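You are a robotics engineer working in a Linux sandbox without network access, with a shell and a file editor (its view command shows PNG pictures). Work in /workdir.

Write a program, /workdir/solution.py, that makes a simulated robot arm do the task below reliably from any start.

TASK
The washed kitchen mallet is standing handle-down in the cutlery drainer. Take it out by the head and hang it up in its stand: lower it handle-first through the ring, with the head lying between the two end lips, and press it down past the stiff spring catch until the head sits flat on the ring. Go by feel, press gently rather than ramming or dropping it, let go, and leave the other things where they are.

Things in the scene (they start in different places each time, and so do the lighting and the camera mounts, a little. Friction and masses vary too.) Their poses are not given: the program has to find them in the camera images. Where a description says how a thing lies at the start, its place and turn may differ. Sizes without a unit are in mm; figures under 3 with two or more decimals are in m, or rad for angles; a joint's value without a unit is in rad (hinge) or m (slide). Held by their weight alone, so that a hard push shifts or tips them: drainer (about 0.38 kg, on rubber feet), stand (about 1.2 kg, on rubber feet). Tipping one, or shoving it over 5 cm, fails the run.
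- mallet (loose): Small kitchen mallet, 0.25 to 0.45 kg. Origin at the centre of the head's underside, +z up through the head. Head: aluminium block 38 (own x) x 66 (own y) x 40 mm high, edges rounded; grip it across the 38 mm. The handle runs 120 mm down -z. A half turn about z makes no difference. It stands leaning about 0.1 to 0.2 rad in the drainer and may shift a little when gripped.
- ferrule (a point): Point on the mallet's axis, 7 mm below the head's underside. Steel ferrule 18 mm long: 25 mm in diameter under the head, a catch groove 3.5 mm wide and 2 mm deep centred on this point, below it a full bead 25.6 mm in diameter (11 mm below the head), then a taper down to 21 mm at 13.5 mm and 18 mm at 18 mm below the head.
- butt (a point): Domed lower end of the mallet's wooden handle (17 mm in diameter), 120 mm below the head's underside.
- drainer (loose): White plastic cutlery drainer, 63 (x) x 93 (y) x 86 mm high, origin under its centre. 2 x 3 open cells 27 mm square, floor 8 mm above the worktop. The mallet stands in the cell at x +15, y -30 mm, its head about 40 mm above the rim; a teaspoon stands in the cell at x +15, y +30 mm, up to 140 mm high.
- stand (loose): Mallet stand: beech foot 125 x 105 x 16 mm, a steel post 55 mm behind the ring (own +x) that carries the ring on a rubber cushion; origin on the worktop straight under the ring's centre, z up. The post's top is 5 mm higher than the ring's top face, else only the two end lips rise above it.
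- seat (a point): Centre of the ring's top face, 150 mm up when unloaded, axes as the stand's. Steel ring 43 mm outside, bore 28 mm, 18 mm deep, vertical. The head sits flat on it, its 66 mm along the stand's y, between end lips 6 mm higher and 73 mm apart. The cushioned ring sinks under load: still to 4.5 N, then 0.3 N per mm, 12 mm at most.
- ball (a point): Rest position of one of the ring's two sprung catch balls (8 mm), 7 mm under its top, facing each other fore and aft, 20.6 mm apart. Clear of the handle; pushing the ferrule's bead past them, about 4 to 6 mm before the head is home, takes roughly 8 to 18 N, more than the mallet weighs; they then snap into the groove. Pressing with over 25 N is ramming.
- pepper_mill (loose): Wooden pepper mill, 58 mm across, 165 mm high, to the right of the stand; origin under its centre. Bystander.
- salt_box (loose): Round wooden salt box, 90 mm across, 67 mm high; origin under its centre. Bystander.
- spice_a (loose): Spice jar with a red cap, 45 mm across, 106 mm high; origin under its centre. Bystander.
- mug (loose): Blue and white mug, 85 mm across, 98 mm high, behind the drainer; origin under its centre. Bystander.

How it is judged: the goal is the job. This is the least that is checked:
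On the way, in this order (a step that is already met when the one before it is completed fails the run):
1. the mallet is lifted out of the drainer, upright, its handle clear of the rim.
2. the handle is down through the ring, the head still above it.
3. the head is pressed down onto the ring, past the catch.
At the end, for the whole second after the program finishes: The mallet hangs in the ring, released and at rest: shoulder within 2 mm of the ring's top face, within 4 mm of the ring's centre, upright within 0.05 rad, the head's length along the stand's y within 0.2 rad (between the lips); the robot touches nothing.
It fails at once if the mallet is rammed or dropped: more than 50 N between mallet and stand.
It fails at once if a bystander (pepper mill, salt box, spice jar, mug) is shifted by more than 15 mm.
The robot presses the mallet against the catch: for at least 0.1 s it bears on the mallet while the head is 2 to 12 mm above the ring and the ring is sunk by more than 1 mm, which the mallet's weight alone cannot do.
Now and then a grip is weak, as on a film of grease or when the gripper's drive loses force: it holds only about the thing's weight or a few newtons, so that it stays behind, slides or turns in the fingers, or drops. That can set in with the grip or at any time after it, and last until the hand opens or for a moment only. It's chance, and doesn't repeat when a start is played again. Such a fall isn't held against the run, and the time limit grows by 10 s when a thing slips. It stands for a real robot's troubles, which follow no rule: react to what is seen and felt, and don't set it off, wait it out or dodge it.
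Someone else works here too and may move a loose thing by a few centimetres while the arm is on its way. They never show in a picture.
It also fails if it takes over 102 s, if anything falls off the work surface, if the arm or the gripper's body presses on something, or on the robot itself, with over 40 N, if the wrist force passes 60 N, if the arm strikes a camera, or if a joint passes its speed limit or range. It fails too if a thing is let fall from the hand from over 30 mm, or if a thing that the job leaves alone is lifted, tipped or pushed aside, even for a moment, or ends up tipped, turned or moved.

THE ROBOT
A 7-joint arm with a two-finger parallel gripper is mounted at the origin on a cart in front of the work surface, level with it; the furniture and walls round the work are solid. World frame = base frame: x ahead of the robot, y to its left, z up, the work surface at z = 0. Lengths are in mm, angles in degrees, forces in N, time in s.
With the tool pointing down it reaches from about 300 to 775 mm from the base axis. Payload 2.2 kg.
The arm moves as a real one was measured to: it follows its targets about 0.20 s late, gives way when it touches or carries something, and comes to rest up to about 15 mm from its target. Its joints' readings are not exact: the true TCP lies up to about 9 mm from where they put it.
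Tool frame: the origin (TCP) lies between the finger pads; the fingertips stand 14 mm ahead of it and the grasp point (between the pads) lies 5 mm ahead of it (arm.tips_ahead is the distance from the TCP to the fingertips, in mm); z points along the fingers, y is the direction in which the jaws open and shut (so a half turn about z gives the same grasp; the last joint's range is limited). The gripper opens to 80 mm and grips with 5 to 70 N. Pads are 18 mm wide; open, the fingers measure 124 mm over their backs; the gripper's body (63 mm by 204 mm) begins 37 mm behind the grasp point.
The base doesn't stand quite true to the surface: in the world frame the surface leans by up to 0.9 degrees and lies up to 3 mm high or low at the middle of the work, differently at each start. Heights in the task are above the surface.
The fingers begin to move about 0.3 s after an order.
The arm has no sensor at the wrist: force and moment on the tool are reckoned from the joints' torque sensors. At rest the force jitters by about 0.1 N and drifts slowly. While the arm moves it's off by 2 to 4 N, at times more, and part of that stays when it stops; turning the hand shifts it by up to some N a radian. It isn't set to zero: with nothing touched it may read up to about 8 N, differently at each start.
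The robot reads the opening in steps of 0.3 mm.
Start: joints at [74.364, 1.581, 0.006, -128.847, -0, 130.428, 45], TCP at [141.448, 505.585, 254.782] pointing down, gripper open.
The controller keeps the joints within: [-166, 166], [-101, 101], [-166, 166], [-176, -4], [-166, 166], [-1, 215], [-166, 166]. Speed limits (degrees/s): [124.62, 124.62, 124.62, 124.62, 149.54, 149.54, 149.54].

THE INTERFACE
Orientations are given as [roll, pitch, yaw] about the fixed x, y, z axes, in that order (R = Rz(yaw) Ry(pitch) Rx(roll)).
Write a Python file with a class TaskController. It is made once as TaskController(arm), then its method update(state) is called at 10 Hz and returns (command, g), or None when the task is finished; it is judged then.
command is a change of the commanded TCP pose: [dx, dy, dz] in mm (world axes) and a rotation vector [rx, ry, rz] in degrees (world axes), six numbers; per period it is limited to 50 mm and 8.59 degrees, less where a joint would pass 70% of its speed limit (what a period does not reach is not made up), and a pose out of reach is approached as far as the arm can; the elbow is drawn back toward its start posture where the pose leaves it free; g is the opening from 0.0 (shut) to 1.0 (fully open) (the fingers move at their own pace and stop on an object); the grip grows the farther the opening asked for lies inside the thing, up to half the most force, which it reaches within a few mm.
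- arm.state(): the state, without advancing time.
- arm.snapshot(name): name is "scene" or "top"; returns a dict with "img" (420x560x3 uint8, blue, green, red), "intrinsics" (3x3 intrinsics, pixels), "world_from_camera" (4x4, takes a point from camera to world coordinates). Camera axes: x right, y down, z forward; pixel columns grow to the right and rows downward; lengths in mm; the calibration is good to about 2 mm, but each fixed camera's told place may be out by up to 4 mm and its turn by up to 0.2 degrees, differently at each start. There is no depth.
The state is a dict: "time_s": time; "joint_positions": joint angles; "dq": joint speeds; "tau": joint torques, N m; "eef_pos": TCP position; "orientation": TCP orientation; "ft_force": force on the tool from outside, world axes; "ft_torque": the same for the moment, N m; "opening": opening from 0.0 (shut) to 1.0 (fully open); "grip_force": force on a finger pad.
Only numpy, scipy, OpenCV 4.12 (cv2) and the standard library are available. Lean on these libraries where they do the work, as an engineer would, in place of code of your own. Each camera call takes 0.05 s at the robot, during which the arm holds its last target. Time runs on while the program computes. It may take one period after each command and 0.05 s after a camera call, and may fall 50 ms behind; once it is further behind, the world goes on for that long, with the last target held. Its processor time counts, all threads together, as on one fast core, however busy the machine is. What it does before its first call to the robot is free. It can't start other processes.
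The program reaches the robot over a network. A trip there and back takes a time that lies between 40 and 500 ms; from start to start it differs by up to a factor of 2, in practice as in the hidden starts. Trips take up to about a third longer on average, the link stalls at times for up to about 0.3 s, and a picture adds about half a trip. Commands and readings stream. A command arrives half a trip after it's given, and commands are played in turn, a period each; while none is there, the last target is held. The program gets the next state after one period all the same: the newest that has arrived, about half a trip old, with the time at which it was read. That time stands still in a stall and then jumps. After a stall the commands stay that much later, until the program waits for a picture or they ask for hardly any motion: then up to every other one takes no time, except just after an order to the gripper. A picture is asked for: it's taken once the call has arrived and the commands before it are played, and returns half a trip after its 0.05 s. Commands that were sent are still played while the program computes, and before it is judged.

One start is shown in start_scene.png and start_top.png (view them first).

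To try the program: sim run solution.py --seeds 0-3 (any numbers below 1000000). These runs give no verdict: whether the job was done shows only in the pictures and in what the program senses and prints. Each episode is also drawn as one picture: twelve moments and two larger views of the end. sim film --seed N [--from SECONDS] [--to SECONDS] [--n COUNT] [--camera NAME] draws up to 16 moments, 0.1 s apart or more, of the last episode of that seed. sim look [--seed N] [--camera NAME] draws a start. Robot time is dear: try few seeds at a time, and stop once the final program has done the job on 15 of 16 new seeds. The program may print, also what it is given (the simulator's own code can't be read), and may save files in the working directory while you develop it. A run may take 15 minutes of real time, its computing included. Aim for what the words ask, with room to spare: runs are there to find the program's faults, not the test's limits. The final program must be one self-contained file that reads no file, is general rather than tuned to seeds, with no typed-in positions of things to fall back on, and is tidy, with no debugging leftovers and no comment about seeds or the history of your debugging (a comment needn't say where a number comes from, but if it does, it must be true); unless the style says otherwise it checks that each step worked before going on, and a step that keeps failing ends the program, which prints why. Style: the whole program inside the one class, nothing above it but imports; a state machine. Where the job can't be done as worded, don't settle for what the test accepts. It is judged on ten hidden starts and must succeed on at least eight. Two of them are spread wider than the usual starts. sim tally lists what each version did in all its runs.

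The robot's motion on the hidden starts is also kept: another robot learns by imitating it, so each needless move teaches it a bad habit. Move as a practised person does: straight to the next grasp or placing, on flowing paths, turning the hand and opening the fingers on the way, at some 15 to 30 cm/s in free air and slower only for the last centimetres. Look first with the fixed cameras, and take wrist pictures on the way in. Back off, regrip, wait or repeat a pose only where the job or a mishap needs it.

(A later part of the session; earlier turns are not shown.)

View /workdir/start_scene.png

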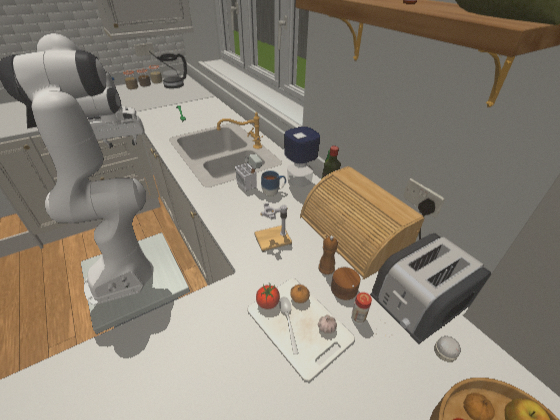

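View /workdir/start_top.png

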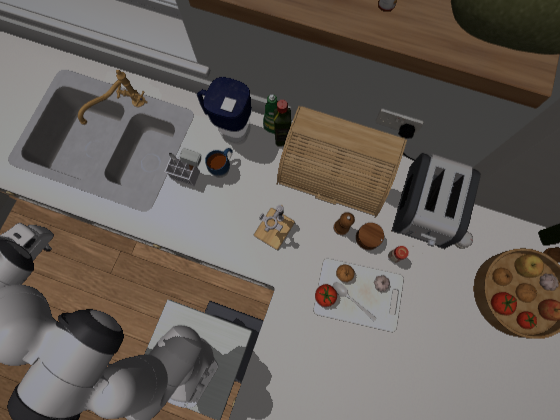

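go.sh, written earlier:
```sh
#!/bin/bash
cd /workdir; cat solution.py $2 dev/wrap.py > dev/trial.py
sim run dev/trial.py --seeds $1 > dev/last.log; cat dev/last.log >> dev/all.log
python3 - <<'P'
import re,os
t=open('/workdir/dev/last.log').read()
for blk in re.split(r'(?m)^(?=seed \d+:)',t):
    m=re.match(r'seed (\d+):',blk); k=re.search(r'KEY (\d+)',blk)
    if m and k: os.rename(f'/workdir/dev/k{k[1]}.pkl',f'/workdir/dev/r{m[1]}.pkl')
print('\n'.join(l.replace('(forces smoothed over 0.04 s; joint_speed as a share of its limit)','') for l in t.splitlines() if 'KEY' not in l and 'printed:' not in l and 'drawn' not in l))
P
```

```bash
cd /workdir && sed -n 1,560p solution.py
```

```bash
cd /workdir && sed -n '561,$p' solution.py
```

```bash
cd /workdir/dev && cat ed.py go.sh wrap.py slip.tpl off.py; ls
```

```text
import cv2
import numpy as np
from scipy.interpolate import CubicHermiteSpline
from scipy.ndimage import map_coordinates
from scipy.spatial.transform import Rotation


class TaskController:
    """Takes the mallet out of the drainer and presses it into its stand.

    A state machine: each state is a generator that yields once per control
    period and returns the name of the next state.

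        survey -> reach -> grasp -> lift -> inspect -> carry -> thread -> press
               -> release -> confirm

    The states step_aside, regrip and straighten are only entered after a mishap.

    Things are located by drawing simple models of them and fitting these to the
    pictures. The hand is fitted in the same pictures, so that the errors of the
    cameras and of the joint readings cancel. Units: mm, rad, N, s.
    """

    PERIOD = 0.1
    MAX_TRIES = 6

    # Things
    HANDLE = 120.0
    HEAD_WIDTH = 38.0
    WEIGHT = 3.5
    RING_TOP = 150.0
    RING_SINK = 12.0
    GRIP_HEIGHT = 29.0      # TCP above the head's underside
    HOVER = 55.0            # TCP above the grasp for the last look
    RING_CLEARANCE = 24.0   # butt above the ring while it is carried
    FIRM_GRIP = 15.0
    GENTLE_PRESS = 20.0
    FIRM_PRESS = 22.5

    # Arm
    LINKS = ((0, 333, 0), (0, 0, -90), (0, 316, 90), (82.5, 0, 90),
             (-82.5, 384, -90), (0, 0, 90), (88, 0, 90))    # a, d, alpha (degrees)
    # A spring and friction model of the arm, fitted to its logged motion (N mm, rad)
    TOOL_STIFFNESS = np.repeat([0.285, 7500.0], 3)
    JOINT_STIFFNESS = 1000.0 * np.array([48, 36, 60, 30, 42, 30, 12])
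    FRICTION = np.array([100, 510, 100, 350, 600, 620, 280.0])
    DEAD_BAND = np.radians(0.5)
    DROOP = 1.1             # the empty hand hangs as if it carried this weight
    LAG = 8                 # periods until the readings show all of a command
    TOOL_AXES = np.array([[0, 1, 0, 0], [1, 0, 0, 0], [0, 0, -1, 0], [0, 0, 0, 1.0]])

    # Pictures
    PICTURE_AGE = 0.14      # a picture is about this much older than the next reading
    SUBPIXELS = 4
    BLUR = 0.5
    PIXEL_NOISE = 25.0
    OPPONENT = np.array([[0.33, -0.9, -0.5], [0.34, 0, 1], [0.33, 0.9, -0.5]], np.float32)

    def __init__(self, arm):
        cv2.setNumThreads(1)
        self.arm = arm
        self.stand_mesh = self.make_stand()
        self.drainer_mesh = self.make_drainer()
        self.mallet_mesh = self.make_mallet(self.HANDLE)
        self.stub_mesh = self.make_mallet(42.0)
        self.palm_mesh, self.finger_mesh = self.make_hand()

        self.shift = {"scene": np.zeros(2), "top": np.zeros(2)}   # calibration errors, pixels
        self.stand = None       # x, y, z, yaw
        self.drainer = None     # x, y, z, yaw, then the mallet in its cell: x, y, lean x, y, yaw
        self.first_view = None  # the scene camera's view when the drainer was found
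        self.mallet = None      # its pose while it is not in the hand
        self.in_ring = False
        self.hung = None        # the mallet in the ring: height, then rotation vector
        self.bias = np.zeros(3)             # seen minus reported TCP position
        self.bias_cov = np.eye(3) * 5.0 ** 2
        self.hold = None        # bias, then the mallet in the hand: along, up, swing, roll
        self.hold_cov = None
        self.nudge = np.zeros(3)
        self.free_force = None
        self.press_force = self.GENTLE_PRESS
        self.felt_gap = None    # head above the sunken ring, by the arm's position

        self.reading = None
        self.pictured_tcp = None
        self.home = None
        self.goal = None        # where the reported TCP should be
        self.goals = []
        self.aim = None
        self.commanded = None
        self.trim = np.zeros(6)
        self.slack = np.zeros(7)
        self.load = 0.0
        self.in_contact = False
        self.jaws = 1.0

        self.tries = {}
        self.state = "survey"
        self.action = self.survey()

    def update(self, state):
        self.reading = state
        if self.goal is None:
            self.home = self.goal = self.aim = self.commanded = self.tcp()
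        while True:
            try:
                next(self.action)
                return self.servo(), self.jaws
            except StopIteration as finished:
                self.state = finished.value
            if self.state == "done":
                return None
            self.action = getattr(self, self.state)()

    def retry(self, state, why):
        """The state to go on with after a mishap; ends the program if it keeps happening."""
        self.tries[state] = self.tries.get(state, 0) + 1
        if self.tries[state] >= self.MAX_TRIES:
            print(f"Giving up: {why}, {self.MAX_TRIES} times.")
            return "done"
        print(f"Trying again: {why}.")
        return state

    # ------------------------------------------------------------------ states

    def survey(self):
        """Find the stand and the mallet with both cameras."""
        views = self.look("scene", "top")
        if not self.locate_stand(views):
            yield
            return self.retry("survey", "the stand is not to be seen")
        if not (self.find_hung(views) or self.locate_drainer(views)):
            yield
            return self.retry("survey", "the mallet is neither in the drainer nor in the ring")
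        return "reach"

    def reach(self):
        """Bring the open hand over the head, and see where both really are."""
        self.jaws, self.in_contact = 1.0, False
        hover = self.grasp_pose(self.HOVER)
        via = [self.grasp_pose(self.HOVER + 45)[:3, 3]] if self.distance(hover) > 120 else []
        yield from self.glide(hover, 290, via)
        yield from self.pause(0.1)
        views = self.look("scene")
        if not (self.locate_hung(views, self.hung) if self.in_ring else self.track_drainer(views)):
            return self.retry("step_aside", "the mallet is not where it was")
        if not self.in_ring:
            self.locate_hand(views)
        if self.distance(self.grasp_pose(self.HOVER)) > 30:
            return self.retry("reach", "the mallet has been moved")
        return "grasp"

    def grasp(self):
        """Come down over the head, along its lean, and shut the fingers."""
        free = self.force()
        grip = self.grasp_pose(0)
        via = [self.grasp_pose(self.HOVER - 15)[:3, 3]] if self.distance(grip) > 40 else []
        for _ in self.chain(self.glide(grip, 120, via), self.pause(0.2)):
            if self.force()[2] - free[2] > 8:
                self.goal = self.tcp()
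                return self.retry("step_aside", "a finger landed on something")
            yield
        self.free_force = free - [0, 0, self.WEIGHT]
        if not (yield from self.shut()):
            if abs(self.opening() - self.HEAD_WIDTH) > 4:
                return self.retry("step_aside", "the fingers missed the head")
            return (yield from self.grip_afresh())
        self.assume_hold()
        self.load = self.WEIGHT
        return "straighten" if self.in_ring else "lift"

    def lift(self):
        """Draw the handle up the middle of its cell, setting the mallet upright."""
        start = self.goal
        cell = (self.planar(self.drainer) @ [15, -30, 0, 1])[:3]
        top = self.over_ring(self.RING_CLEARANCE)
        top[:2, 3] = cell[:2]
        for _ in self.move_butt(top, 220, [cell + [0, 0, 40], cell + [0, 0, 80]], turn_by=0.6):
            if not self.holding():
                return self.dropped()
            if self.reading["grip_force"] < self.FIRM_GRIP and self.distance(start) < 35:
                self.goal = start
                yield from self.pause(0.5)
                return (yield from self.grip_afresh())
            yield
        return "inspect"

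    def inspect(self):
        """See with both cameras how the mallet hangs in the hand, and where the stand is now."""
        views = self.look("top", "scene")
        if not self.holding():
            return self.dropped()
        if not self.locate_held(views):
            yield
            return self.retry("inspect", "the handle is not to be seen under the hand")
        self.track_stand(views)
        return "carry"

    def carry(self):
        """Bring the butt over the ring, and see where both really are."""
        over = self.over_ring(self.RING_CLEARANCE)
        butt = self.held_butt(self.goal)[:3, 3]
        via = [butt + [0, 0, 15]] + [over[:3, 3] + [0, 0, up] for up in (40, 35)]
        far = np.linalg.norm(butt - over[:3, 3]) > 80
        for _ in self.chain(self.move_butt(over, 280, via if far else []), self.pause(0.2)):
            if not self.holding():
                return self.dropped()
            yield
        views = self.look("scene")
        if not self.holding():
            return self.dropped()
        if not (self.track_stand(views) and self.locate_held(views)):
            return self.retry("carry", "the ring or the handle is not to be seen")
        if np.linalg.norm(self.butt_offset()[:2]) > 20:
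            return self.retry("carry", "the ring is not under the handle")
        return "thread"

    def thread(self):
        """Lower the handle through the ring, and see that it is in before pressing."""
        forces = []
        for _ in self.lower_handle():
            if not self.holding():
                return self.dropped()
            forces.append(self.force())
            push = np.mean(forces[-2:], axis=0) - np.median(forces[:8], axis=0)
            if push[2] > 4.8 and self.butt_offset()[2] > -30:
                return (yield from self.unblock(push))
            yield
        self.free_force = np.median(forces[-12:], axis=0)
        if not (yield from self.threaded()):
            return self.retry("carry", "the handle is beside the ring")
        return "press"

    def lower_handle(self):
        yield from self.move_butt(self.over_ring(8), 40, end_speed=30)
        for _ in range(30):
            if self.butt_offset()[2] < -self.RING_SINK:
                break
            self.goal = self.pose((0, 0, -30 * self.PERIOD)) @ self.goal
            yield
        yield from self.move_butt(self.over_ring(21 - self.HANDLE), 120, start_speed=30)

    def threaded(self):
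        """Tells whether the ring is round the handle; if not, draws the mallet up again."""
        if self.track_stand(self.look("scene")) and np.linalg.norm(self.butt_offset()[:2]) < 15:
            return True
        yield from self.back_off(self.RING_CLEARANCE - self.butt_offset()[2])
        return False

    def unblock(self, push):
        """The butt has landed on the ring: rise, and aim a little to the side."""
        if np.linalg.norm(push[:2]) > 2.5:
            self.nudge[:2] += 5 * push[:2] / np.linalg.norm(push[:2])
        else:
            sight = self.stand[:2] - self.first_view["eye"][:2]
            step = (7, -7, 13, -13)[self.tries.get("carry", 0) % 4]
            self.nudge[:2] = step * sight / np.linalg.norm(sight)
        yield from self.back_off(self.RING_CLEARANCE - self.butt_offset()[2])
        return self.retry("carry", "the handle did not enter the ring")

    def straighten(self):
        """The mallet was gripped in the ring: set it upright and turn it in between the lips."""
        if np.linalg.norm(self.hung[1:]) > 0.1:
            butt = self.held_butt(self.goal)[:3, 3]
            yield from self.move_butt(self.over_ring(18 - self.HANDLE), 50, [butt + [0, 0, 8]])
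            yield from self.pause(0.3)
        return "press"

    def press(self):
        """Press down by feel, ever slower as the force grows, giving way sideways."""
        self.in_contact = True
        given = np.zeros(2)
        firm = 0
        for _ in range(80):
            push = self.force() - self.free_force
            self.felt_gap = self.butt_offset()[2] + self.HANDLE + self.RING_SINK
            if self.felt_gap < -7 or not self.holding():
                return self.retry("regrip", "the head slid in the fingers")
            firm = firm + 1 if push[2] > self.press_force - 1.5 else 0
            if firm >= 3:
                return "release"
            side = np.clip(given + 0.12 * (push[:2] - np.clip(push[:2], -2, 2)), -4, 4) - given
            given += side
            down = np.clip(0.14 * (self.press_force - push[2]), -1.0, 2.6)
            self.goal = self.pose([*side, -down]) @ self.goal
            yield
        return self.retry("regrip", "the ring did not push back")

    def release(self):
        """Let the cushion come back up, open the fingers and withdraw."""
        yield from self.unload()
        if self.felt_gap > 4.5 and not (yield from self.threaded()):
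            return self.retry("carry", "the head was pressed down beside the ring")
        yield from self.let_go()
        yield from self.back_off(self.HOVER)
        return "confirm"

    def confirm(self):
        """Check that the head lies flat on the ring."""
        yield
        if not self.locate_hung(self.look("scene"), [2, 0, 0, 0]):
            return self.retry("step_aside", "the mallet is not in the ring")
        seen_gap = self.hung[0]
        if seen_gap > 2.5 and seen_gap + self.felt_gap > 7:
            self.press_force = self.FIRM_PRESS
            return self.retry("reach", "the head has not gone past the catch")
        print("The mallet hangs in its stand.")
        return "done"

    def regrip(self):
        """The grip has failed with the handle in the ring: let go, to take a fresh one."""
        yield from self.unload()
        yield from self.let_go()
        self.in_ring, self.hung = True, np.array([5.0, 0, 0, 0])
        self.mallet = self.hung_mallet(self.hung)
        return "reach"

    def grip_afresh(self):
        yield from self.let_go()
        yield from self.pause(0.2)
        return self.retry("grasp", "the grip is weak")

    def dropped(self):
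        return self.retry("step_aside", "the mallet slipped from the hand")

    def step_aside(self):
        """Take the open hand out of the cameras' way, back toward where it started."""
        if self.jaws < 0.5:
            yield from self.let_go()
        self.jaws, self.in_contact = 1.0, False
        start, aside = self.goal[:3, 3], self.home.copy()
        last_seen = self.drainer[:3] + [0, 0, 290]
        way = self.home[:3, 3] - last_seen
        aside[:3, 3] = last_seen + way * min(1, 220 / np.linalg.norm(way))
        above = np.r_[start[:2], max(start[2], 280)]
        yield from self.glide(aside, 280, [above, above])
        yield from self.pause(0.2)
        return "survey"

    # ------------------------------------------------------------------ poses

    @staticmethod
    def pose(position, rotation=(0, 0, 0)):
        result = np.eye(4)
        result[:3, :3] = cv2.Rodrigues(np.array(rotation, float))[0]
        result[:3, 3] = position
        return result

    @classmethod
    def planar(cls, x):
        return cls.pose(x[:3], (0, 0, x[3]))

    @staticmethod
    def difference(a, b):
        """Translation and rotation vector, in world axes, that take pose b to pose a."""
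        turn = Rotation.from_matrix(a[:3, :3] @ b[:3, :3].T).as_rotvec()
        return np.r_[a[:3, 3] - b[:3, 3], turn]

    @classmethod
    def displaced(cls, start, change):
        result = cls.pose(start[:3, 3] + change[:3], change[3:])
        result[:3, :3] = result[:3, :3] @ start[:3, :3]
        return result

    def tcp(self):
        turn = Rotation.from_euler("xyz", self.reading["orientation"], degrees=True)
        return self.pose(self.reading["eef_pos"], turn.as_rotvec())

    def twist(self):
        return self.jacobian() @ np.radians(self.reading["dq"])

    def force(self):
        return np.array(self.reading["ft_force"])

    def opening(self):
        return 80.0 * self.reading["opening"]

    def holding(self):
        return self.opening() > self.HEAD_WIDTH - 6

    def distance(self, target):
        return np.linalg.norm(target[:3, 3] - self.goal[:3, 3])

    @staticmethod
    def handy(yaw):
        """Of two yaws half a turn apart, the one that the wrist reaches more easily."""
        return (yaw + np.pi / 2) % np.pi - np.pi / 2

    def ring(self):
        return self.pose(self.stand[:3] + [0, 0, self.RING_TOP], (0, 0, self.handy(self.stand[3])))

    def standing_mallet(self, x):
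        lean = self.pose((15 + x[4], -30 + x[5], 50), (-x[7], x[6], 0))
        yaw = x[8] + self.handy(x[3]) - x[3]
        return self.planar(x) @ lean @ self.pose((0, 0, 78), (0, 0, yaw))

    def hung_mallet(self, x):
        """The mallet at height x[0] over the ring, turned by x[1:] about the bore's middle."""
        return self.ring() @ self.pose((0, 0, -8), x[1:]) @ self.pose((0, 0, 8 + x[0]))

    def grasp_pose(self, above):
        grip = self.mallet @ self.pose((0, 0, self.GRIP_HEIGHT + above))
        return self.pose(-self.bias) @ grip @ self.TOOL_AXES

    def in_hand(self, hold):
        """The mallet's pose in the tool frame."""
        swing = self.pose((0, 0, 0), (hold[5], hold[6], 0))
        return self.TOOL_AXES @ swing @ self.pose((0, hold[3], hold[4]))

    def held_butt(self, tcp):
        return (self.pose(self.hold[:3]) @ tcp @ self.in_hand(self.hold)
                @ self.pose((0, 0, -self.HANDLE)))

    def over_ring(self, height):
        return self.pose(self.nudge + [0, 0, height]) @ self.ring()

    def butt_offset(self):
        return self.held_butt(self.tcp())[:3, 3] - self.over_ring(0)[:3, 3]

    def assume_hold(self):
        """First guess of the hold, from where the mallet was when the fingers shut."""
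        hand = self.pose(self.bias) @ self.tcp() @ self.TOOL_AXES
        relative = np.linalg.inv(hand) @ self.mallet
        swing = Rotation.from_matrix(relative[:3, :3]).as_rotvec()[0]
        self.nudge = np.zeros(3)
        self.hold = np.r_[self.bias, (relative[:3, 3] @ relative[:3, :3])[1:], swing, 0]
        spread = np.vstack([np.eye(3), -self.mallet[:3, 1:3].T, np.zeros((2, 3))])
        self.hold_cov = (spread @ self.bias_cov @ spread.T
                         + np.diag(np.square([0.5, 0.5, 0.5, 2, 2, 0.06, 0.03])))

    # ------------------------------------------------------------------ motion

    def jacobian(self):
        frame, axes, origins = np.eye(4), [], []
        for (a, d, alpha), q in zip(self.LINKS, np.radians(self.reading["joint_positions"])):
            frame = (frame @ self.pose((a, 0, 0), (np.radians(alpha), 0, 0))
                     @ self.pose((0, 0, d), (0, 0, q)))
            axes.append(frame[:3, 2])
            origins.append(frame[:3, 3])
        levers = np.array(self.reading["eef_pos"]) - origins
        return np.vstack([np.cross(axes, levers).T, np.transpose(axes)])

    def servo(self):
        """The command for this period: the goal, plus allowances for sag and joint friction."""
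        self.goals = (self.goals or [self.goal] * self.LAG)[1:] + [self.goal]
        if not self.in_contact:
            # While the goal moves along an axis, an error there cannot be told from the arm's lag.
            travel = np.ptp([self.difference(goal, self.goal) for goal in self.goals], axis=0)
            steady = 1 / (1 + (travel / np.repeat([3.0, 0.012], 3)) ** 4)
            calm = 1 / (1 + (np.linalg.norm(travel[:3]) / 70) ** 2)
            error = self.difference(self.goals[self.LAG // 2], self.tcp())
            fade = 0.1 * (1 - calm) * (1 - steady) * [1, 1, 0, 1, 1, 1]
            limit = np.repeat([12.0, 0.05], 3)
            self.trim = np.clip(self.trim * (1 - fade) + 0.1 * calm * steady * error, -limit, limit)
        aim = self.displaced(self.goal, self.trim)
        jacobian = self.jacobian()
        joint_step = np.linalg.pinv(jacobian) @ self.difference(aim, self.aim)
        self.slack = np.clip(self.slack + 2 * joint_step / self.DEAD_BAND, -1, 1)
        self.aim = aim
        stiffness = jacobian.T * self.TOOL_STIFFNESS @ jacobian + np.diag(self.JOINT_STIFFNESS)
        torque = self.slack * self.FRICTION + jacobian[2] * (self.load + self.DROOP)
        target = self.displaced(aim, jacobian @ np.linalg.solve(stiffness, torque))
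        step = self.difference(target, self.commanded)
        step /= max(1, np.linalg.norm(step[:3]) / 40, np.linalg.norm(step[3:]) / 0.12)
        self.commanded = self.displaced(self.commanded, step)
        return np.r_[step[:3], np.degrees(step[3:])]

    def path(self, start, end, speed, via=(), turn_by=1.0, start_speed=0, end_speed=0):
        """Poses, one per period, along a Bezier curve; the turn is over at share turn_by of it."""
        curve = np.array([start[:3, 3], *via, end[:3, 3]])[:, None]
        u = np.linspace(0, 1, 60)[:, None]
        while len(curve) > 1:
            curve = (1 - u) * curve[:-1] + u * curve[1:]
        curve = curve[0]
        arc = np.r_[0, np.cumsum(np.linalg.norm(np.diff(curve, axis=0), axis=1) + 1e-6)]
        turn = self.difference(end, start)[3:]
        duration = max(arc[-1] / speed + 0.45 * (1 - (start_speed + end_speed) / (2 * speed)),
                       1.5 * np.linalg.norm(turn) / turn_by)
        t = (np.arange(int(np.ceil(duration / self.PERIOD))) + 0.5) * self.PERIOD
        ramp = min(0.5, duration / 2)
        pace = np.minimum(
            np.interp(self.ease(t / ramp), [0, 1], [start_speed, speed]),
            np.interp(self.ease(t[::-1] / ramp), [0, 1], [end_speed, speed]))
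        for share in np.cumsum(pace) / pace.sum():
            position = [np.interp(share * arc[-1], arc, axis) for axis in curve.T]
            yield self.displaced(start, np.r_[position - start[:3, 3],
                                              turn * min(1, share / turn_by)])

    @staticmethod
    def ease(u):
        u = np.clip(u, 0, 1)
        return u * u * (3 - 2 * u)

    @staticmethod
    def chain(*moves):
        for move in moves:
            yield from move

    def glide(self, target, *args, **kwargs):
        for self.goal in self.path(self.goal, target, *args, **kwargs):
            yield

    def move_butt(self, target, *args, **kwargs):
        """Like glide, for the lower end of the mallet in the hand."""
        to_tcp = np.linalg.inv(self.in_hand(self.hold) @ self.pose((0, 0, -self.HANDLE)))
        for butt in self.path(self.held_butt(self.goal), target, *args, **kwargs):
            self.goal = self.pose(-self.hold[:3]) @ butt @ to_tcp
            yield

    def back_off(self, height):
        """Stop pushing at once, and rise along the fingers."""
        self.goal, self.in_contact = self.tcp(), False
        yield from self.glide(self.goal @ self.pose((0, 0, -height)), 180)

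    def unload(self):
        rest = self.goal.copy()
        rest[2, 3] = self.tcp()[2, 3] + self.RING_SINK / 2
        yield from self.glide(rest, 90)

    def pause(self, seconds):
        for _ in range(round(seconds / self.PERIOD)):
            yield

    def shut(self):
        """Shut the fingers; tells whether they hold the head firmly."""
        self.jaws = 0.0
        widths = []
        for _ in range(20):
            yield
            widths.append(self.opening())
            if self.reading["grip_force"] > self.FIRM_GRIP and np.ptp(widths[-2:]) < 0.7:
                return abs(widths[-1] - self.HEAD_WIDTH) < 4
        return False

    def let_go(self):
        self.jaws = 0.8
        for _ in range(15):
            yield
            if self.opening() > self.HEAD_WIDTH + 4:
                break
        self.load, self.trim = 0.0, np.zeros(6)

    # ------------------------------------------------------------------ finding things

    def look(self, *names):
        """Take pictures, and work out where the hand was when the last one was taken."""
        then, before, speed = self.reading["time_s"], self.tcp(), self.twist()
        views = {name: self.view(name, self.arm.snapshot(name)) for name in names}
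        self.reading = self.arm.state()
        self.goals = []
        span = max(self.reading["time_s"] - then, 2 * self.PICTURE_AGE)
        way = CubicHermiteSpline([-span, 0], [self.difference(before, self.tcp()), np.zeros(6)],
                                 [speed, self.twist()])
        self.pictured_tcp = self.displaced(self.tcp(), way(-self.PICTURE_AGE))
        return views

    def view(self, name, shot):
        """A picture with the light's tint taken out, and its camera."""
        camera = np.array(shot["world_from_camera"])
        img = shot["img"].astype(np.float32)
```

```text
        few = img[::4, ::4] + 1
        img /= np.median(few / few.mean(2, keepdims=True), axis=(0, 1))
        return {"name": name, "img": np.minimum(img, 255), "channels": self.OPPONENT,
                "eye": camera[:3, 3],
                "matrix": np.array(shot["intrinsics"]) @ np.linalg.inv(camera)[:3]}

    def by_colour(self, view, brightness):
        """The same view, with colour counting for more than brightness."""
        return {**view, "channels": self.OPPONENT * np.float32([brightness, 2, 2])}

    def project(self, view, points):
        q = np.asarray(points) @ view["matrix"][:, :3].T + view["matrix"][:, 3]
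        return q[..., :2] / q[..., 2:] + self.shift[view["name"]]

    def pixels_per_mm(self, view, point):
        return (self.project(view, point + np.eye(3)) - self.project(view, point)).T

    @staticmethod
    def warmth(view):
        """How far each pixel's colour leans toward wood."""
        img = view["img"]
        return (img[..., 2] - img[..., 0]) / (img[..., 2] + img[..., 0] + 10)

    def wood(self, view):
        """Narrow brown things, such as the handle, from 0 to 1.

        They are browner than what lies behind them or, in front of other wood, darker.
        """
        kernel = np.ones((11, 11), np.uint8)
        warmth = np.maximum(cv2.GaussianBlur(self.warmth(view), (3, 3), 0.5), -0.01)
        browner = cv2.morphologyEx(warmth, cv2.MORPH_TOPHAT, kernel)
        light = np.log(cv2.GaussianBlur(view["img"][..., 2], (0, 0), 1.0) + 10)
        darker = cv2.morphologyEx(light, cv2.MORPH_BLACKHAT, kernel) * (warmth > 0.15)
        return np.maximum(np.interp(browner, [0.025, 0.07, 0.2], [0, 0.55, 1]),
                          np.interp(darker, [0.15, 0.4], [0, 0.8])).astype(np.float32)

    @staticmethod
    def sample(image, pixels):
        return map_coordinates(image, np.reshape(pixels, (-1, 2)).T[::-1],
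                               order=1).reshape(np.shape(pixels)[:-1])

    @staticmethod
    def rectify(view, feature, z, corner, cell, size):
        """A feature image laid out on the level plane at height z."""
        plane = np.array([[cell, 0, corner[0]], [0, cell, corner[1]], [0, 0, z], [0, 0, 1]])
        return cv2.warpPerspective(feature, view["matrix"] @ plane, size,
                                   flags=cv2.INTER_LINEAR | cv2.WARP_INVERSE_MAP)

    @staticmethod
    def search(plane, corner, cell, pattern, radius, yaw_step):
        """Score, x, y and yaw of the best match of a pattern of bright and dark regions."""
        n = int(radius / cell)
        u, v = np.meshgrid(*[np.arange(-n, n + 1) * cell] * 2)
        found = []
        for yaw in np.radians(np.arange(-90, 90, yaw_step)):
            c, s = np.cos(yaw), np.sin(yaw)
            bright, dark = pattern(u * c + v * s, v * c - u * s)
            kernel = (bright / bright.sum() - dark / dark.sum()).astype(np.float32)
            _, score, _, at = cv2.minMaxLoc(cv2.matchTemplate(plane, kernel, cv2.TM_CCORR))
            found.append((score, *(corner + (np.array(at) + n) * cell), yaw))
        return max(found)

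    def find_foot(self, views, corner, size):
        """Rough poses of the stand from its beech foot: one for each way round."""
        def outline(x, y):
            out = np.maximum(abs(x) - 62.5, abs(y) - 52.5)
            return (out < 0) & (out > -25), (out > 0) & (out < 20)

        plane = sum(self.rectify(view, np.clip((self.warmth(view) - 0.1) / 0.12, 0, 1),
                                 16, corner, 6, size) for view in views.values()) / len(views)
        score, x, y, yaw = self.search(plane, corner, 6, outline, 108, 9)
        if score < 0.35:
            return []
        return [np.array([x - 10 * np.cos(a), y - 10 * np.sin(a), 0, a])
                for a in yaw + np.pi / 2 * np.array([0, 1, -1, 2])]

    def stand_scene(self, x):
        return [(self.stand_mesh, self.planar(x))]

    def drainer_scene(self, x):
        return [(self.drainer_mesh, self.planar(x)), (self.stub_mesh, self.standing_mallet(x))]

    def hand_scene(self, bias):
        hand = self.pose(bias) @ self.pictured_tcp
        finger = self.pose((0, self.opening() / 2, 0))
        return [(self.palm_mesh, hand), (self.finger_mesh, hand @ finger),
                (self.finger_mesh, hand @ self.pose((0, 0, 0), (0, 0, np.pi)) @ finger)]

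    def locate_stand(self, views):
        """Fit the stand in each picture, then split the result into its place and camera errors."""
        self.shift = {name: np.zeros(2) for name in views}
        guesses = self.find_foot(views, np.array([180, -600]), (120, 200))
        if not guesses:
            return False
        guess = self.likeliest(views, self.stand_scene, guesses)
        rows, pixels, yaws = [], [], []
        for name, view in views.items():
            x, _, misfit = self.fit({name: view}, self.stand_scene, guess,
                                    self.variances(20, 20, 0.1, 0.2), [1.5, 1.5, 0, 0.03])
            if misfit > 0.6:
                return False
            middle = np.array([0, 0, 80])
            rows.append(self.pixels_per_mm(view, guess[:3] + middle))
            pixels.append(self.project(view, x[:3] + middle)
                          - self.project(view, guess[:3] + middle))
            yaws.append(x[3])
        level = [0, 0, 1 / 2.5]
        move = np.linalg.lstsq(np.vstack([*rows, level]), np.r_[np.ravel(pixels), 0], rcond=None)[0]
        self.shift = {name: seen - row @ move for name, row, seen in zip(views, rows, pixels)}
        self.stand = np.r_[guess[:3] + move, np.mean(yaws)]
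        return True

    def track_stand(self, views):
        """Follow the stand, should it have been moved."""
        guesses = self.find_foot(views, self.stand[:2] - 200, (70, 70))
        if not guesses:
            return False
        guess = max(guesses, key=lambda g: np.cos(g[3] - self.stand[3]))
        guess[2] = self.stand[2]
        guess = self.likeliest(views, self.stand_scene, [self.stand, guess])
        x, _, misfit = self.fit(views, self.stand_scene, guess,
                                self.variances(20, 20, 0.1, 0.2), [1.5, 1.5, 0, 0.03])
        if misfit > 0.7:
            return False
        if np.linalg.norm(x[:2] - self.stand[:2]) > 4 or abs(x[3] - self.stand[3]) > 0.08:
            self.stand, self.nudge = x, np.zeros(3)
        return True

    def locate_drainer(self, views):
        """Find the drainer's bright grid from above, then fit it together with the mallet."""
        def grid(x, y):
            off = np.minimum(abs((x + 15) % 30 - 15), abs(y % 30 - 15))
            inside = (abs(x) < 33) & (abs(y) < 48)
            return inside * np.clip(1 - off / 4, 0, 1), inside & (off > 6)

        top = views["top"]
        white = top["img"].min(2)
        ridges = cv2.morphologyEx(np.log(white + 20), cv2.MORPH_TOPHAT,
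                                  np.ones((3, 3), np.uint8))
        ridges = np.minimum(ridges, 0.3) * (white > 0.7 * top["img"].max(2))
        corner = np.array([250, -500])
        density = cv2.blur(self.rectify(top, ridges, 86, corner, 3, (190, 340)), (23, 23))
        found = []
        for _ in range(4):
            at = cv2.minMaxLoc(density)[3]
            cv2.circle(density, at, 20, 0, -1)
            near = corner + 3 * np.array(at) - 100
            patch = self.rectify(top, ridges, 86, near, 2.5, (81, 81))
            found.append(self.search(patch, near, 2.5, grid, 58, 5))
        _, x, y, yaw = max(found)
        centre = np.array([x, y, 86])
        centre[:2] -= np.linalg.solve(self.pixels_per_mm(top, centre)[:, :2], self.shift["top"])
        # The grid looks alike a cell further on and half a turn round; the wooden handle decides.
        frame = self.planar([*centre, yaw])
        places = [np.r_[(frame @ [dx, dy, 0, 1])[:2], self.stand[2], yaw + half, np.zeros(5)]
                  for dx, dy in ((0, 0), (30, 0), (-30, 0), (0, 30), (0, -30))
                  for half in (0, -np.copysign(np.pi, yaw))]
        wood = {name: self.wood(view) for name, view in views.items()}

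        def handle_shows(x):
            spot = (self.planar(x) @ [15, -30, 90, 1])[:3]
            return sum(self.sample(cv2.blur(wood[name], (5, 5)), self.project(view, spot))
                       for name, view in views.items())

        place = max(places, key=handle_shows)
        if handle_shows(place) < 0.2:
            return False
        leans = [np.r_[place[:6], a, b, 0] for a in (0.12, -0.12) for b in (0.12, -0.12)]
        x, _, misfit = self.fit(views, self.drainer_scene,
                                self.likeliest(views, self.drainer_scene, leans),
                                self.variances(5, 5, 3, 0.1, 1, 1, 0.08, 0.08, 0.2),
                                [1.5, 1.5, 1.5, 0.03, 1.5, 1.5, 0.03, 0.03, 0.05])
        if misfit > 0.7:
            return False
        self.drainer, self.first_view = x, views["scene"]
        self.mallet, self.in_ring = self.standing_mallet(x), False
        return True

    def track_drainer(self, views):
        """Follow the drainer, should it have been moved.

        In the arm's shadow little but the brown stub of the handle stands out.
        """
        view = views["scene"]
        stub = (self.mallet @ [0, 0, -31, 1])[:3]
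        u, v = np.round(self.project(view, stub)).astype(int)
        before, now = self.wood(self.first_view), self.wood(view)
        patch = before[v - 4:v + 5, u - 4:u + 5]
        if patch.sum() < 2:
            return True
        around = np.s_[v - 24:v + 25, u - 24:u + 25]
        errors = cv2.matchTemplate(now[around], patch, cv2.TM_SQDIFF) / (patch ** 2).sum()
        if errors[20, 20] < 0.45:
            return True
        # Brown things that were there before, such as the mug's coffee, are not the stub.
        others = before.copy()
        others[v - 4:v + 5, u - 4:u + 5] = 0
        fresh = np.maximum(now - others, 0)[around]
        errors = cv2.matchTemplate(fresh, patch, cv2.TM_SQDIFF) / (patch ** 2).sum()
        error, _, at, _ = cv2.minMaxLoc(errors)
        if error > 0.6:
            return False
        move = np.linalg.solve(self.pixels_per_mm(view, stub)[:, :2], np.array(at) - 20)

        def moved(x):
            return self.drainer + np.r_[x, np.zeros(7)]

        move, _, _ = self.fit({"scene": self.by_colour(view, 0.5)},
                              lambda x: self.drainer_scene(moved(x)),
                              move, self.variances(3, 4), [1.5, 1.5])
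        self.drainer, self.first_view = moved(move), view
        self.mallet = self.standing_mallet(self.drainer)
        return True

    def locate_hand(self, views):
        """See how far the fingers are from where the joint readings put them."""
        def scene(bias):
            return self.hand_scene(bias) + [(self.stub_mesh, self.mallet)]

        bias, cov, _ = self.fit(views, scene, np.zeros(3), self.variances(5, 5, 5), [1.5] * 3)
        if np.linalg.norm(bias) < 17:
            self.bias, self.bias_cov = bias, cov + np.eye(3)

    def held_scene(self, hold):
        """The mallet in the hand; the hand only serves to hide parts of it."""
        mallet = self.pose(hold[:3]) @ self.pictured_tcp @ self.in_hand(hold)
        return [(self.mallet_mesh, mallet)] + self.hand_scene(self.hold[:3])

    def find_handle(self, views):
        """Search all the ways the mallet can have slid and swung: the best hold, and if it did."""
        changes = np.stack(np.meshgrid(np.arange(-6, 7, 3), np.arange(-24, 13, 3),
                                       np.arange(-0.6, 0.61, 0.04)), -1).reshape(-1, 3)
        across, up, swing = (changes + [0, *self.hold[4:6]]).T[..., None]
        hand = self.pose(self.hold[:3]) @ self.pictured_tcp @ self.TOOL_AXES

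        def wood_at(name, depths):
            y, z = self.hold[3], up - np.array(depths)
            points = np.stack([across + 0 * z, y * np.cos(swing) - z * np.sin(swing),
                               y * np.sin(swing) + z * np.cos(swing)], -1)
            pixels = self.project(views[name], points @ hand[:3, :3].T + hand[:3, 3])
            return self.sample(wood[name], pixels).mean(1)

        wood = {name: cv2.blur(self.wood(view), (3, 3)) for name, view in views.items()}
        score = (wood_at("scene", range(35, 120, 10)) + 0.3 * wood_at("scene", [115])
                 - 0.3 * wood_at("scene", [130]) - 0.2 * wood_at("scene", [8]))
        if "top" in views:
            score += 0.4 * (wood_at("top", [112]) - wood_at("top", [160]))
        score -= 0.1 * np.linalg.norm(changes / [12, 20, 0.4], axis=1)
        still = (abs(changes[:, 1]) < 4) & (abs(changes[:, 2]) < 0.05)
        slipped = score.max() > score[still].max() + 0.15
        best = np.argmax(score if slipped else np.where(still, score, -1))
        if score[best] < 0.4:
            return None, False
        return self.hold + np.r_[changes[best, 0] * hand[:3, 0], 0, changes[best, 1:], 0], slipped

    def locate_held(self, views):
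        """See how the mallet hangs in the hand."""
        start, slipped = self.find_handle(views)
        if start is None:
            return False
        loose = (2, 12, 0.25) if slipped else (0.5, 1, 0.008)
        cov = self.hold_cov + self.variances(1.5, 1.5, 1.5, *loose, 0.004)
        views = {name: self.by_colour(view, 0.4 if name == "scene" else 0.0)
                 for name, view in views.items()}
        self.hold, self.hold_cov, _ = self.fit(views, self.held_scene, self.hold, cov,
                                               [1.5] * 5 + [0.015] * 2, start)
        self.bias = self.hold[:3]
        return True

    def hung_scene(self, x):
        """The mallet hung as x[:4] in the stand, which has crept by x[4:]."""
        creep = self.pose([*x[4:], 0])
        return [(self.stand_mesh, creep @ self.planar(self.stand)),
                (self.mallet_mesh, creep @ self.hung_mallet(x[:4]))]

    def handle_under_ring(self, view, wood, hung):
        handle = np.array([[0, 0, -hung[0] - depth, 1] for depth in (44, 51, 58)])
        return self.sample(wood, self.project(view, handle @ self.hung_mallet(hung)[:3].T)).mean()

    def find_hung(self, views):
        """Look for a mallet that has slipped into the ring, where it may lean and be turned."""
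        view = views["scene"]
        wood = self.wood(view)
        leans = [np.array([5 + 35 * np.hypot(a, b), a, b, 0])
                 for a in np.linspace(-0.3, 0.3, 7) for b in np.linspace(-0.3, 0.3, 7)]
        leans = [x for x in leans if self.handle_under_ring(view, wood, x) > 0.4]
        if self.hold is None or not leans:
            return False
        best = self.likeliest(views, self.hung_scene, [np.r_[x, 0, 0] for x in leans])
        turns = [best + [0, 0, 0, yaw, 0, 0] for yaw in np.linspace(-0.9, 0.9, 7)]
        return self.locate_hung(views, self.likeliest(views, self.hung_scene, turns)[:4])

    def locate_hung(self, views, guess):
        """If the handle shows under the ring as guessed, fit the mallet there."""
        if self.handle_under_ring(views["scene"], self.wood(views["scene"]), guess) < 0.3:
            return False
        turn = (0.1, 0.1, 0.2) if "top" in views else (0.01, 0.01, 0.03)
        x, _, _ = self.fit(views, self.hung_scene, np.r_[guess, 0, 0],
                           self.variances(6, *turn, 3, 3), [1.5, 0.02, 0.02, 0.05, 1.5, 1.5])
        self.stand = self.stand + [*x[4:], 0, 0]
        self.in_ring, self.hung = True, x[:4]
        self.mallet = self.hung_mallet(self.hung)
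        return True

    # ------------------------------------------------------------------ fitting models to pictures

    @staticmethod
    def variances(*deviations):
        return np.diag(np.square(deviations))

    def window(self, view, parts, margin):
        pixels = np.vstack([self.project(view, mesh["points"] @ at[:3, :3].T + at[:3, 3])
                            for mesh, at in parts])
        size = np.array(view["img"].shape[1::-1])
        low = np.clip(np.floor(pixels.min(0)).astype(int) - margin, 0, size - 10)
        return low, np.clip(np.ceil(pixels.max(0)).astype(int) + margin + 1, low + 10, size)

    def draw(self, canvas, view, parts, corner, colours):
        """Paint the faces that look toward the camera, layer by layer and from back to front."""
        faces, order, first = [], [], 0
        for mesh, at in parts:
            pixels = self.project(view, mesh["points"] @ at[:3, :3].T + at[:3, 3]) - corner
            pixels = np.round(((pixels + 0.5) * self.SUBPIXELS - 0.5) * 16).astype(np.int32)
            sight = (view["eye"] - at[:3, 3]) @ at[:3, :3] - mesh["centres"]
            seen = np.flatnonzero((sight * mesh["normals"]).sum(1) > 0)
            order.append(1e4 * mesh["layers"][seen] - np.linalg.norm(sight[seen], axis=1))
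            faces += [(pixels[mesh["spans"][i]], colours[first + mesh["shades"][i]]) for i in seen]
            first += len(mesh["materials"])
        canvas = canvas.copy()
        for i in np.argsort(np.concatenate(order)):
            cv2.fillConvexPoly(canvas, *faces[i], cv2.LINE_8, 4)
        return canvas

    def compare(self, view, parts, coarse, window=None):
        """Choose the colours with which the drawn parts best explain the picture."""
        low, high = window or self.window(view, parts, 6)
        img = view["img"][low[1]:high[1], low[0]:high[0]]
        rows, columns = img.shape[:2]
        materials = np.array([name for mesh, _ in parts for name in mesh["materials"]])
        count, sub = len(materials), self.SUBPIXELS

        blank = np.full((rows * sub, columns * sub), count, np.uint8)
        labels = self.draw(blank, view, parts, low, range(count))
        pixel = (np.arange(rows * sub) // sub)[:, None] * columns + np.arange(columns * sub) // sub
        cover = np.bincount((pixel * (count + 1) + labels).ravel(),
                            minlength=rows * columns * (count + 1))
        cover = cover.reshape(rows, columns, -1).astype(np.float32) / sub ** 2
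        cover = cv2.GaussianBlur(cover, (3, 3), self.BLUR)

        # The background is continued inward from the pixels round the parts.
        near = cv2.dilate(np.uint8(cover[..., -1] < 0.8), np.ones((5, 5), np.uint8)) > 0
        outside = np.float32(~near if coarse else cover[..., -1] > 0.99)
        reach = 4 if coarse else 1.5
        typical = np.median(img, axis=(0, 1))
        background = ((cv2.GaussianBlur(img * outside[..., None], (0, 0), reach) + 1e-3 * typical)
                      / (cv2.GaussianBlur(outside, (0, 0), reach)[..., None] + 1e-3))

        # Robust least squares, with faces of one material drawn toward one colour.
        shares = cover[near][:, :-1]
        wanted = img[near] - background[near] * cover[near][:, -1:]
        alike = materials[:, None] == materials
        tie = (np.eye(count) - alike / alike.sum(1)) * (1.0 if coarse else 0.3)
        scale = 30.0 if coarse else 15.0
        weights = np.ones(len(shares))
        for _ in range(3):
            weighted = shares.T * weights
            colours = np.linalg.solve(weighted @ shares + tie + 1e-4 * np.eye(count),
                                      weighted @ wanted)
            residual = (wanted - shares @ colours) @ view["channels"]
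            weights = 1 / (1 + (residual ** 2).sum(1) / scale ** 2)
        plain = (img[near] - typical) @ view["channels"]
        return {"corner": low, "near": near, "residual": residual, "weights": weights,
                "colours": np.clip(colours, 0, 255).tolist(), "background": background,
                "cost": -np.log(weights).sum(),
                "plain": np.log1p((plain ** 2).sum(1) / scale ** 2).sum()}

    def likeliest(self, views, scene, guesses):
        def misfit(x):
            matches = [self.compare(view, scene(x), True) for view in views.values()]
            return sum(m["cost"] for m in matches) / sum(m["plain"] for m in matches)

        return min(guesses, key=misfit)

    def fit(self, views, scene, prior, cov, steps, start=None):
        """Gauss-Newton fit of scene(x) to the pictures: x, its covariance and the misfit."""
        x = np.array(prior if start is None else start, float)
        sub = self.SUBPIXELS
        coarse = True
        for iteration in range(16):
            information = np.linalg.inv(cov)
            gradient = information @ (prior - x)
            probes = [(i, step, scene(x + step * np.eye(len(x))[i]),
                       scene(x - step * np.eye(len(x))[i])) for i, step in enumerate(steps) if step]
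            cost = plain = 0.0
            for view in views.values():
                match = self.compare(view, scene(x), coarse)
                canvas = cv2.resize(np.uint8(match["background"].clip(0, 255)), None, fx=sub, fy=sub,
                                    interpolation=cv2.INTER_NEAREST)
                slopes = np.zeros((len(x), match["residual"].size))
                for i, step, *pair in probes:
                    ahead, behind = (
                        cv2.resize(self.draw(canvas, view, parts, match["corner"], match["colours"]),
                                   None, fx=1 / sub, fy=1 / sub, interpolation=cv2.INTER_AREA)
                        for parts in pair)
                    change = cv2.GaussianBlur(np.float32(ahead) - behind, (3, 3), self.BLUR)
                    slopes[i] = (change[match["near"]] @ view["channels"]).ravel() / (2 * step)
                weighted = slopes * np.repeat(match["weights"], 3) / self.PIXEL_NOISE ** 2
                information += weighted @ slopes.T
                gradient += weighted @ match["residual"].ravel()
                cost, plain = cost + match["cost"], plain + match["plain"]
            update = np.linalg.solve(information, gradient) * (1.6 if coarse else 1.3)
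            x += update
            size = max(abs(update[i]) / step for i, step, *_ in probes)
            if not coarse and size < 0.12:
                break
            coarse = coarse and size > 0.3 and iteration < 7
        return x, np.linalg.inv(information), cost / plain

    # ------------------------------------------------------------------ models

    @staticmethod
    def prism(outline, z0, z1, material, layer, top=None):
        """Faces of a convex prism: the top, the bottom, then the sides."""
        low = np.c_[outline, np.full(len(outline), z0)]
        high = np.c_[outline if top is None else top, np.full(len(outline), z1)]
        sides = [np.array([low[i - 1], low[i], high[i], high[i - 1]]) for i in range(len(low))]
        return [(corners, material, layer) for corners in [high, low[::-1], *sides]]

    @staticmethod
    def rectangle(x0, x1, y0, y1):
        return np.array([[x0, y0], [x1, y0], [x1, y1], [x0, y1]], float)

    @classmethod
    def box(cls, x0, x1, y0, y1, *rest):
        return cls.prism(cls.rectangle(x0, x1, y0, y1), *rest)

    @staticmethod
    def circle(radius, x=0.0):
        angles = np.arange(12) * np.pi / 6
        return np.c_[x + radius * np.cos(angles), radius * np.sin(angles)]

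    @staticmethod
    def mesh(faces):
        """Faces of one material that look about the same way share a shade."""
        corners, materials, layers = zip(*faces)
        normals = np.array([np.cross(c[1] - c[0], c[2] - c[1]) for c in corners])
        normals /= np.linalg.norm(normals, axis=1)[:, None]
        ends = np.cumsum([len(c) for c in corners])
        keys = [(m, *np.round(1.3 * n).astype(int)) for m, n in zip(materials, normals)]
        shades = sorted(set(keys))
        return {"points": np.vstack(corners), "normals": normals, "layers": np.array(layers),
                "spans": [slice(end - len(c), end) for c, end in zip(corners, ends)],
                "centres": np.array([c.mean(0) for c in corners]),
                "shades": [shades.index(key) for key in keys],
                "materials": [shade[0] for shade in shades]}

    def make_stand(self):
        faces = self.box(-52.5, 72.5, -52.5, 52.5, 3, 16, "beech", 0)
        for radius, *rest in ((11, 16, 20, "post", 1), (7, 20, 108, "post", 2),
                              (11, 108, 131, "rubber", 3), (12, 131, 155, "steel", 5)):
            faces += self.prism(self.circle(radius, 55), *rest)
        faces += self.box(21, 45, -7, 7, 137, 148, "steel", 5)
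        faces += self.box(-33, -21, -5, 5, 138, 148, "steel", 5)
        outer, inner = self.circle(21.7), self.circle(14.2)
        for i in range(12):
            segment = np.array([inner[i - 1], outer[i - 1], outer[i], inner[i]])
            top, _, bore, _, rim, _ = self.prism(segment, 132, 150, "steel", 5)
            faces += [(top[0], "steel", 6), bore, rim]
        for side in (1, -1):
            faces += self.box(-10, 10, *sorted((20 * side, 36.5 * side)), 141, 149, "steel", 5)
            faces += self.box(-10, 10, *sorted((36.5 * side, 41 * side)), 141, 156, "steel", 7)
        return self.mesh(faces)

    def make_drainer(self):
        faces = self.box(-31.5, 31.5, -46.5, 46.5, 1, 86, "wall", 3)[2:]
        faces += self.box(-31.5, 31.5, -46.5, 46.5, 1, 86, "cell", 0)[:1]
        for x in (-30, 0, 30):
            faces += self.box(x - 1.5, x + 1.5, -46.5, 46.5, 1, 86, "rim", 1)[:1]
        for y in (-45, -15, 15, 45):
            faces += self.box(-31.5, 31.5, y - 1.5, y + 1.5, 1, 86, "rim", 1)[:1]
        return self.mesh(faces)

    def make_mallet(self, length):
        """The mallet, with as much of its handle as shows."""
        def octagon(a, b, cut):
            half = np.array([[a, cut - b], [a, b - cut], [a - cut, b], [cut - a, b]], float)
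            return np.vstack([half, -half])

        full, small = octagon(19, 33, 3), octagon(16, 30, 1)
        faces = self.prism(small, 0, 3, "aluminium", 8, full)[1:]
        faces += self.prism(full, 3, 37, "aluminium", 8)[2:]
        top, _, *bevels = self.prism(full, 37, 40, "aluminium", 8, small)
        faces += [top, *bevels]
        faces += self.prism(self.circle(12.5), -13, 0, "ferrule", 4.6)[2:]
        faces += self.prism(self.circle(9), -18, -13, "ferrule", 4.4, self.circle(12.5))[2:]
        faces += self.prism(self.circle(8.6), 6 - length, -18, "wood", 4.2)[2:]
        tip = self.circle(3.5 if length == self.HANDLE else 8.6)
        faces += self.prism(tip, -length, 6 - length, "wood", 4, self.circle(8.6))[1:]
        return self.mesh(faces)

    def make_hand(self):
        """The gripper's body, and one finger with its pad's face at y = 0."""
        palm = self.box(-18, 18, -97, 97, -85, -33, "shell", 10)
        finger = self.box(-9, 9, 0, 8, -4, 13.6, "pad", 7)
        finger += self.prism(self.rectangle(-10, 10, 4, 24), -34, -4, "finger", 7,
                             self.rectangle(-9, 9, 2, 14))
        return self.mesh(palm), self.mesh(finger)
```

```text
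import re
class Ed:
    def __init__(s): s.t=open('/workdir/solution.py').read()
    def rep(s,a,b):
        assert s.t.count(a)==1,(s.t.count(a),a); s.t=s.t.replace(a,b)
    def fn(s,name,new):
        m=re.search(r'(?ms)^(    @\w+\n)?    def %s\(.*?(?=^    (def |@|# ---)|\Z)'%name,s.t); assert m,name
        s.t=s.t[:m.start()]+(new.strip('\n')+'\n\n' if new else '')+s.t[m.end():]
    def save(s): open('/workdir/solution.py','w').write(s.t.rstrip()+'\n')
#!/bin/bash
cd /workdir; cat solution.py $2 dev/wrap.py > dev/trial.py
sim run dev/trial.py --seeds $1 > dev/last.log; cat dev/last.log >> dev/all.log
python3 - <<'P'
import re,os
t=open('/workdir/dev/last.log').read()
for blk in re.split(r'(?m)^(?=seed \d+:)',t):
    m=re.match(r'seed (\d+):',blk); k=re.search(r'KEY (\d+)',blk)
    if m and k: os.rename(f'/workdir/dev/k{k[1]}.pkl',f'/workdir/dev/r{m[1]}.pkl')
print('\n'.join(l.replace('(forces smoothed over 0.04 s; joint_speed as a share of its limit)','') for l in t.splitlines() if 'KEY' not in l and 'printed:' not in l and 'drawn' not in l))
P

import pickle
_Base = TaskController
class TaskController(_Base):
    def __init__(s, arm):
        super().__init__(arm); s.log=[]; s.looks=[]; s.prev=None
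    def keep(s):
        return {k:(v.copy() if hasattr(v,'copy') else v) for k,v in s.__dict__.items() if k in ('shift','stand','drainer','first_view','mallet','in_ring','hung','felt_gap','home','bias','bias_cov','hold','hold_cov','nudge','reading','state','goal','tries','fallen','grip','pictured_tcp')}
    def look(s,*n):
        v=super().look(*n); sm=lambda w:{**w,'img':w['img'].round().astype(np.uint8)}; k=s.keep(); k['first_view']=None; s.looks.append(({a:sm(b) for a,b in v.items()},k)); return v
    def update(s,st):
        try: r=super().update(st)
        except Exception:
            import traceback; traceback.print_exc(); r=None
        if s.state!=s.prev:
            print('%s@%.1f'%(s.state,s.reading['time_s']),end=' '); s.prev=s.state
        s.log.append(dict(st=st,state=s.state,goal=s.goal,cmd=s.commanded,trim=s.trim.copy(),jaws=s.jaws,hold=s.hold,off=s.butt_offset() if s.hold is not None else np.zeros(3)))
        if r is None:
            k=int(abs(s.looks[0][0]['top']['eye'][0])*1e4); print('| seen',None if s.hung is None else s.hung.round(2),'felt',s.felt_gap and round(s.felt_gap,1),'\nKEY',k)
            pickle.dump(dict(log=s.log,looks=s.looks,end=s.keep()),open('/workdir/dev/k%d.pkl'%k,'wb'))
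        return r

_B0=TaskController
class TaskController(_B0):
    n=0; over=False; w=0
    def update(s,st):
        mode='MODE'
        if mode=='A' and s.state=='lift' and s.w<12:
            s.w+=1; return np.zeros(6),.49
        r=super().update(st)
        if r is None or s.over: return r
        z=s.butt_offset()[2] if s.hold is not None else 0
        on={'A':s.state=='lift','B':s.state=='press','C':s.state=='thread' and z<-3,'D':s.state=='carry'}[mode]
        if on or s.n:
            s.n+=1
            if s.jaws>.5 or s.n>{'A':8,'B':999,'C':10,'D':9}[mode]: s.over=True; return r
            return r[0],{'A':.49,'B':.485,'C':.52,'D':.4725}[mode]
        return r
import sys,pickle,time,cv2,numpy as np
sys.path.insert(0,'/workdir')
from solution import TaskController as T
np.set_printoptions(precision=2,suppress=True,linewidth=220)
class Arm:
    def __init__(s,d): s.d=d
    def snapshot(s,n): return s.d[n]
    def state(s): return s.d['state']
def pic(c,view,parts,f=5,size=(90,80)):
    m=c.compare(view,parts,False); lo=m['corner']; h,w=m['near'].shape
    img=view['img'][lo[1]:lo[1]+h,lo[0]:lo[0]+w]
    can=cv2.resize(np.uint8(m['background']),None,fx=4,fy=4,interpolation=cv2.INTER_NEAREST)
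    mod=cv2.resize(c.draw(can,view,parts,lo,m['colours']),(w,h),interpolation=cv2.INTER_AREA)
    o=[]
    for a in (img,mod):
        z=np.zeros(size+(3,),np.uint8); a=a[-size[0]:,:size[1]]; z[:a.shape[0],:a.shape[1]]=a
        o.append(cv2.resize(z,None,fx=f,fy=f,interpolation=cv2.INTER_NEAREST))
    return np.hstack(o)
def run(i):
    r=pickle.load(open(f'/workdir/dev/r{i}.pkl','rb'))
    for v,k in r['looks']:
        for w in v.values(): w['img']=w['img'].astype(np.float32)
    return r
def restore(k):
    c=T(None); c.__dict__.update({a:(b.copy() if hasattr(b,'copy') else b) for a,b in k.items()}); return c
if __name__=='__main__':
    res=pickle.load(open('/workdir/dev/res.pkl','rb'))
    for i in range(26):
        d=pickle.load(open(f'/workdir/dev/g{i}.pkl','rb')); c=T(Arm(d)); c.reading=d["state"]; t=time.time(); v=c.look('scene','top')
        a=c.locate_stand(v); t1=time.time(); b=a and c.locate_drainer(v)
        print(i,a,b,c.stand,np.r_[c.shift['scene'],c.shift['top']],c.drainer,'%.1f'%np.linalg.norm(c.drainer[:2]-res[i][1][4:6]),'%.2f %.2f'%(t1-t,time.time()-t1))
all.log
e22231.pkl
e25860.pkl
ed.py
ev.py
exp1.py
g0.pkl
g1.pkl
g10.pkl
g11.pkl
g12.pkl
g13.pkl
g14.pkl
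g15.pkl
g16.pkl
g17.pkl
g18.pkl
g19.pkl
g2.pkl
g20.pkl
g21.pkl
g22.pkl
g23.pkl
g24.pkl
g25.pkl
g3.pkl
g4.pkl
g5.pkl
g6.pkl
g7.pkl
g8.pkl
g9.pkl
go.sh
grab.log
grab.py
hb.py
hg.py
id.py
id2.py
last.log
lk.py
off.py
pm.py
r10.pkl
r11.pkl
r12.pkl
r13.pkl
r14.pkl
r15.pkl
r16.pkl
r17.pkl
r18.pkl
r19.pkl
r20.pkl
r21.pkl
r22.pkl
r23.pkl
r24.pkl
r25.pkl
r26.pkl
r27.pkl
r28.pkl
r3.pkl
r4.pkl
r5.pkl
r6.pkl
r7.pkl
r8.pkl
r9.pkl
rep.py
res.pkl
slip.py
slip.tpl
sm.py
sq.py
st.py
t1.py
td.py
td2.py
tr.py
trial.py
v1.py
v2.py
vis.py
wrap.py
z.png
z.py
z2.py
zscene.png
ztop.png
```

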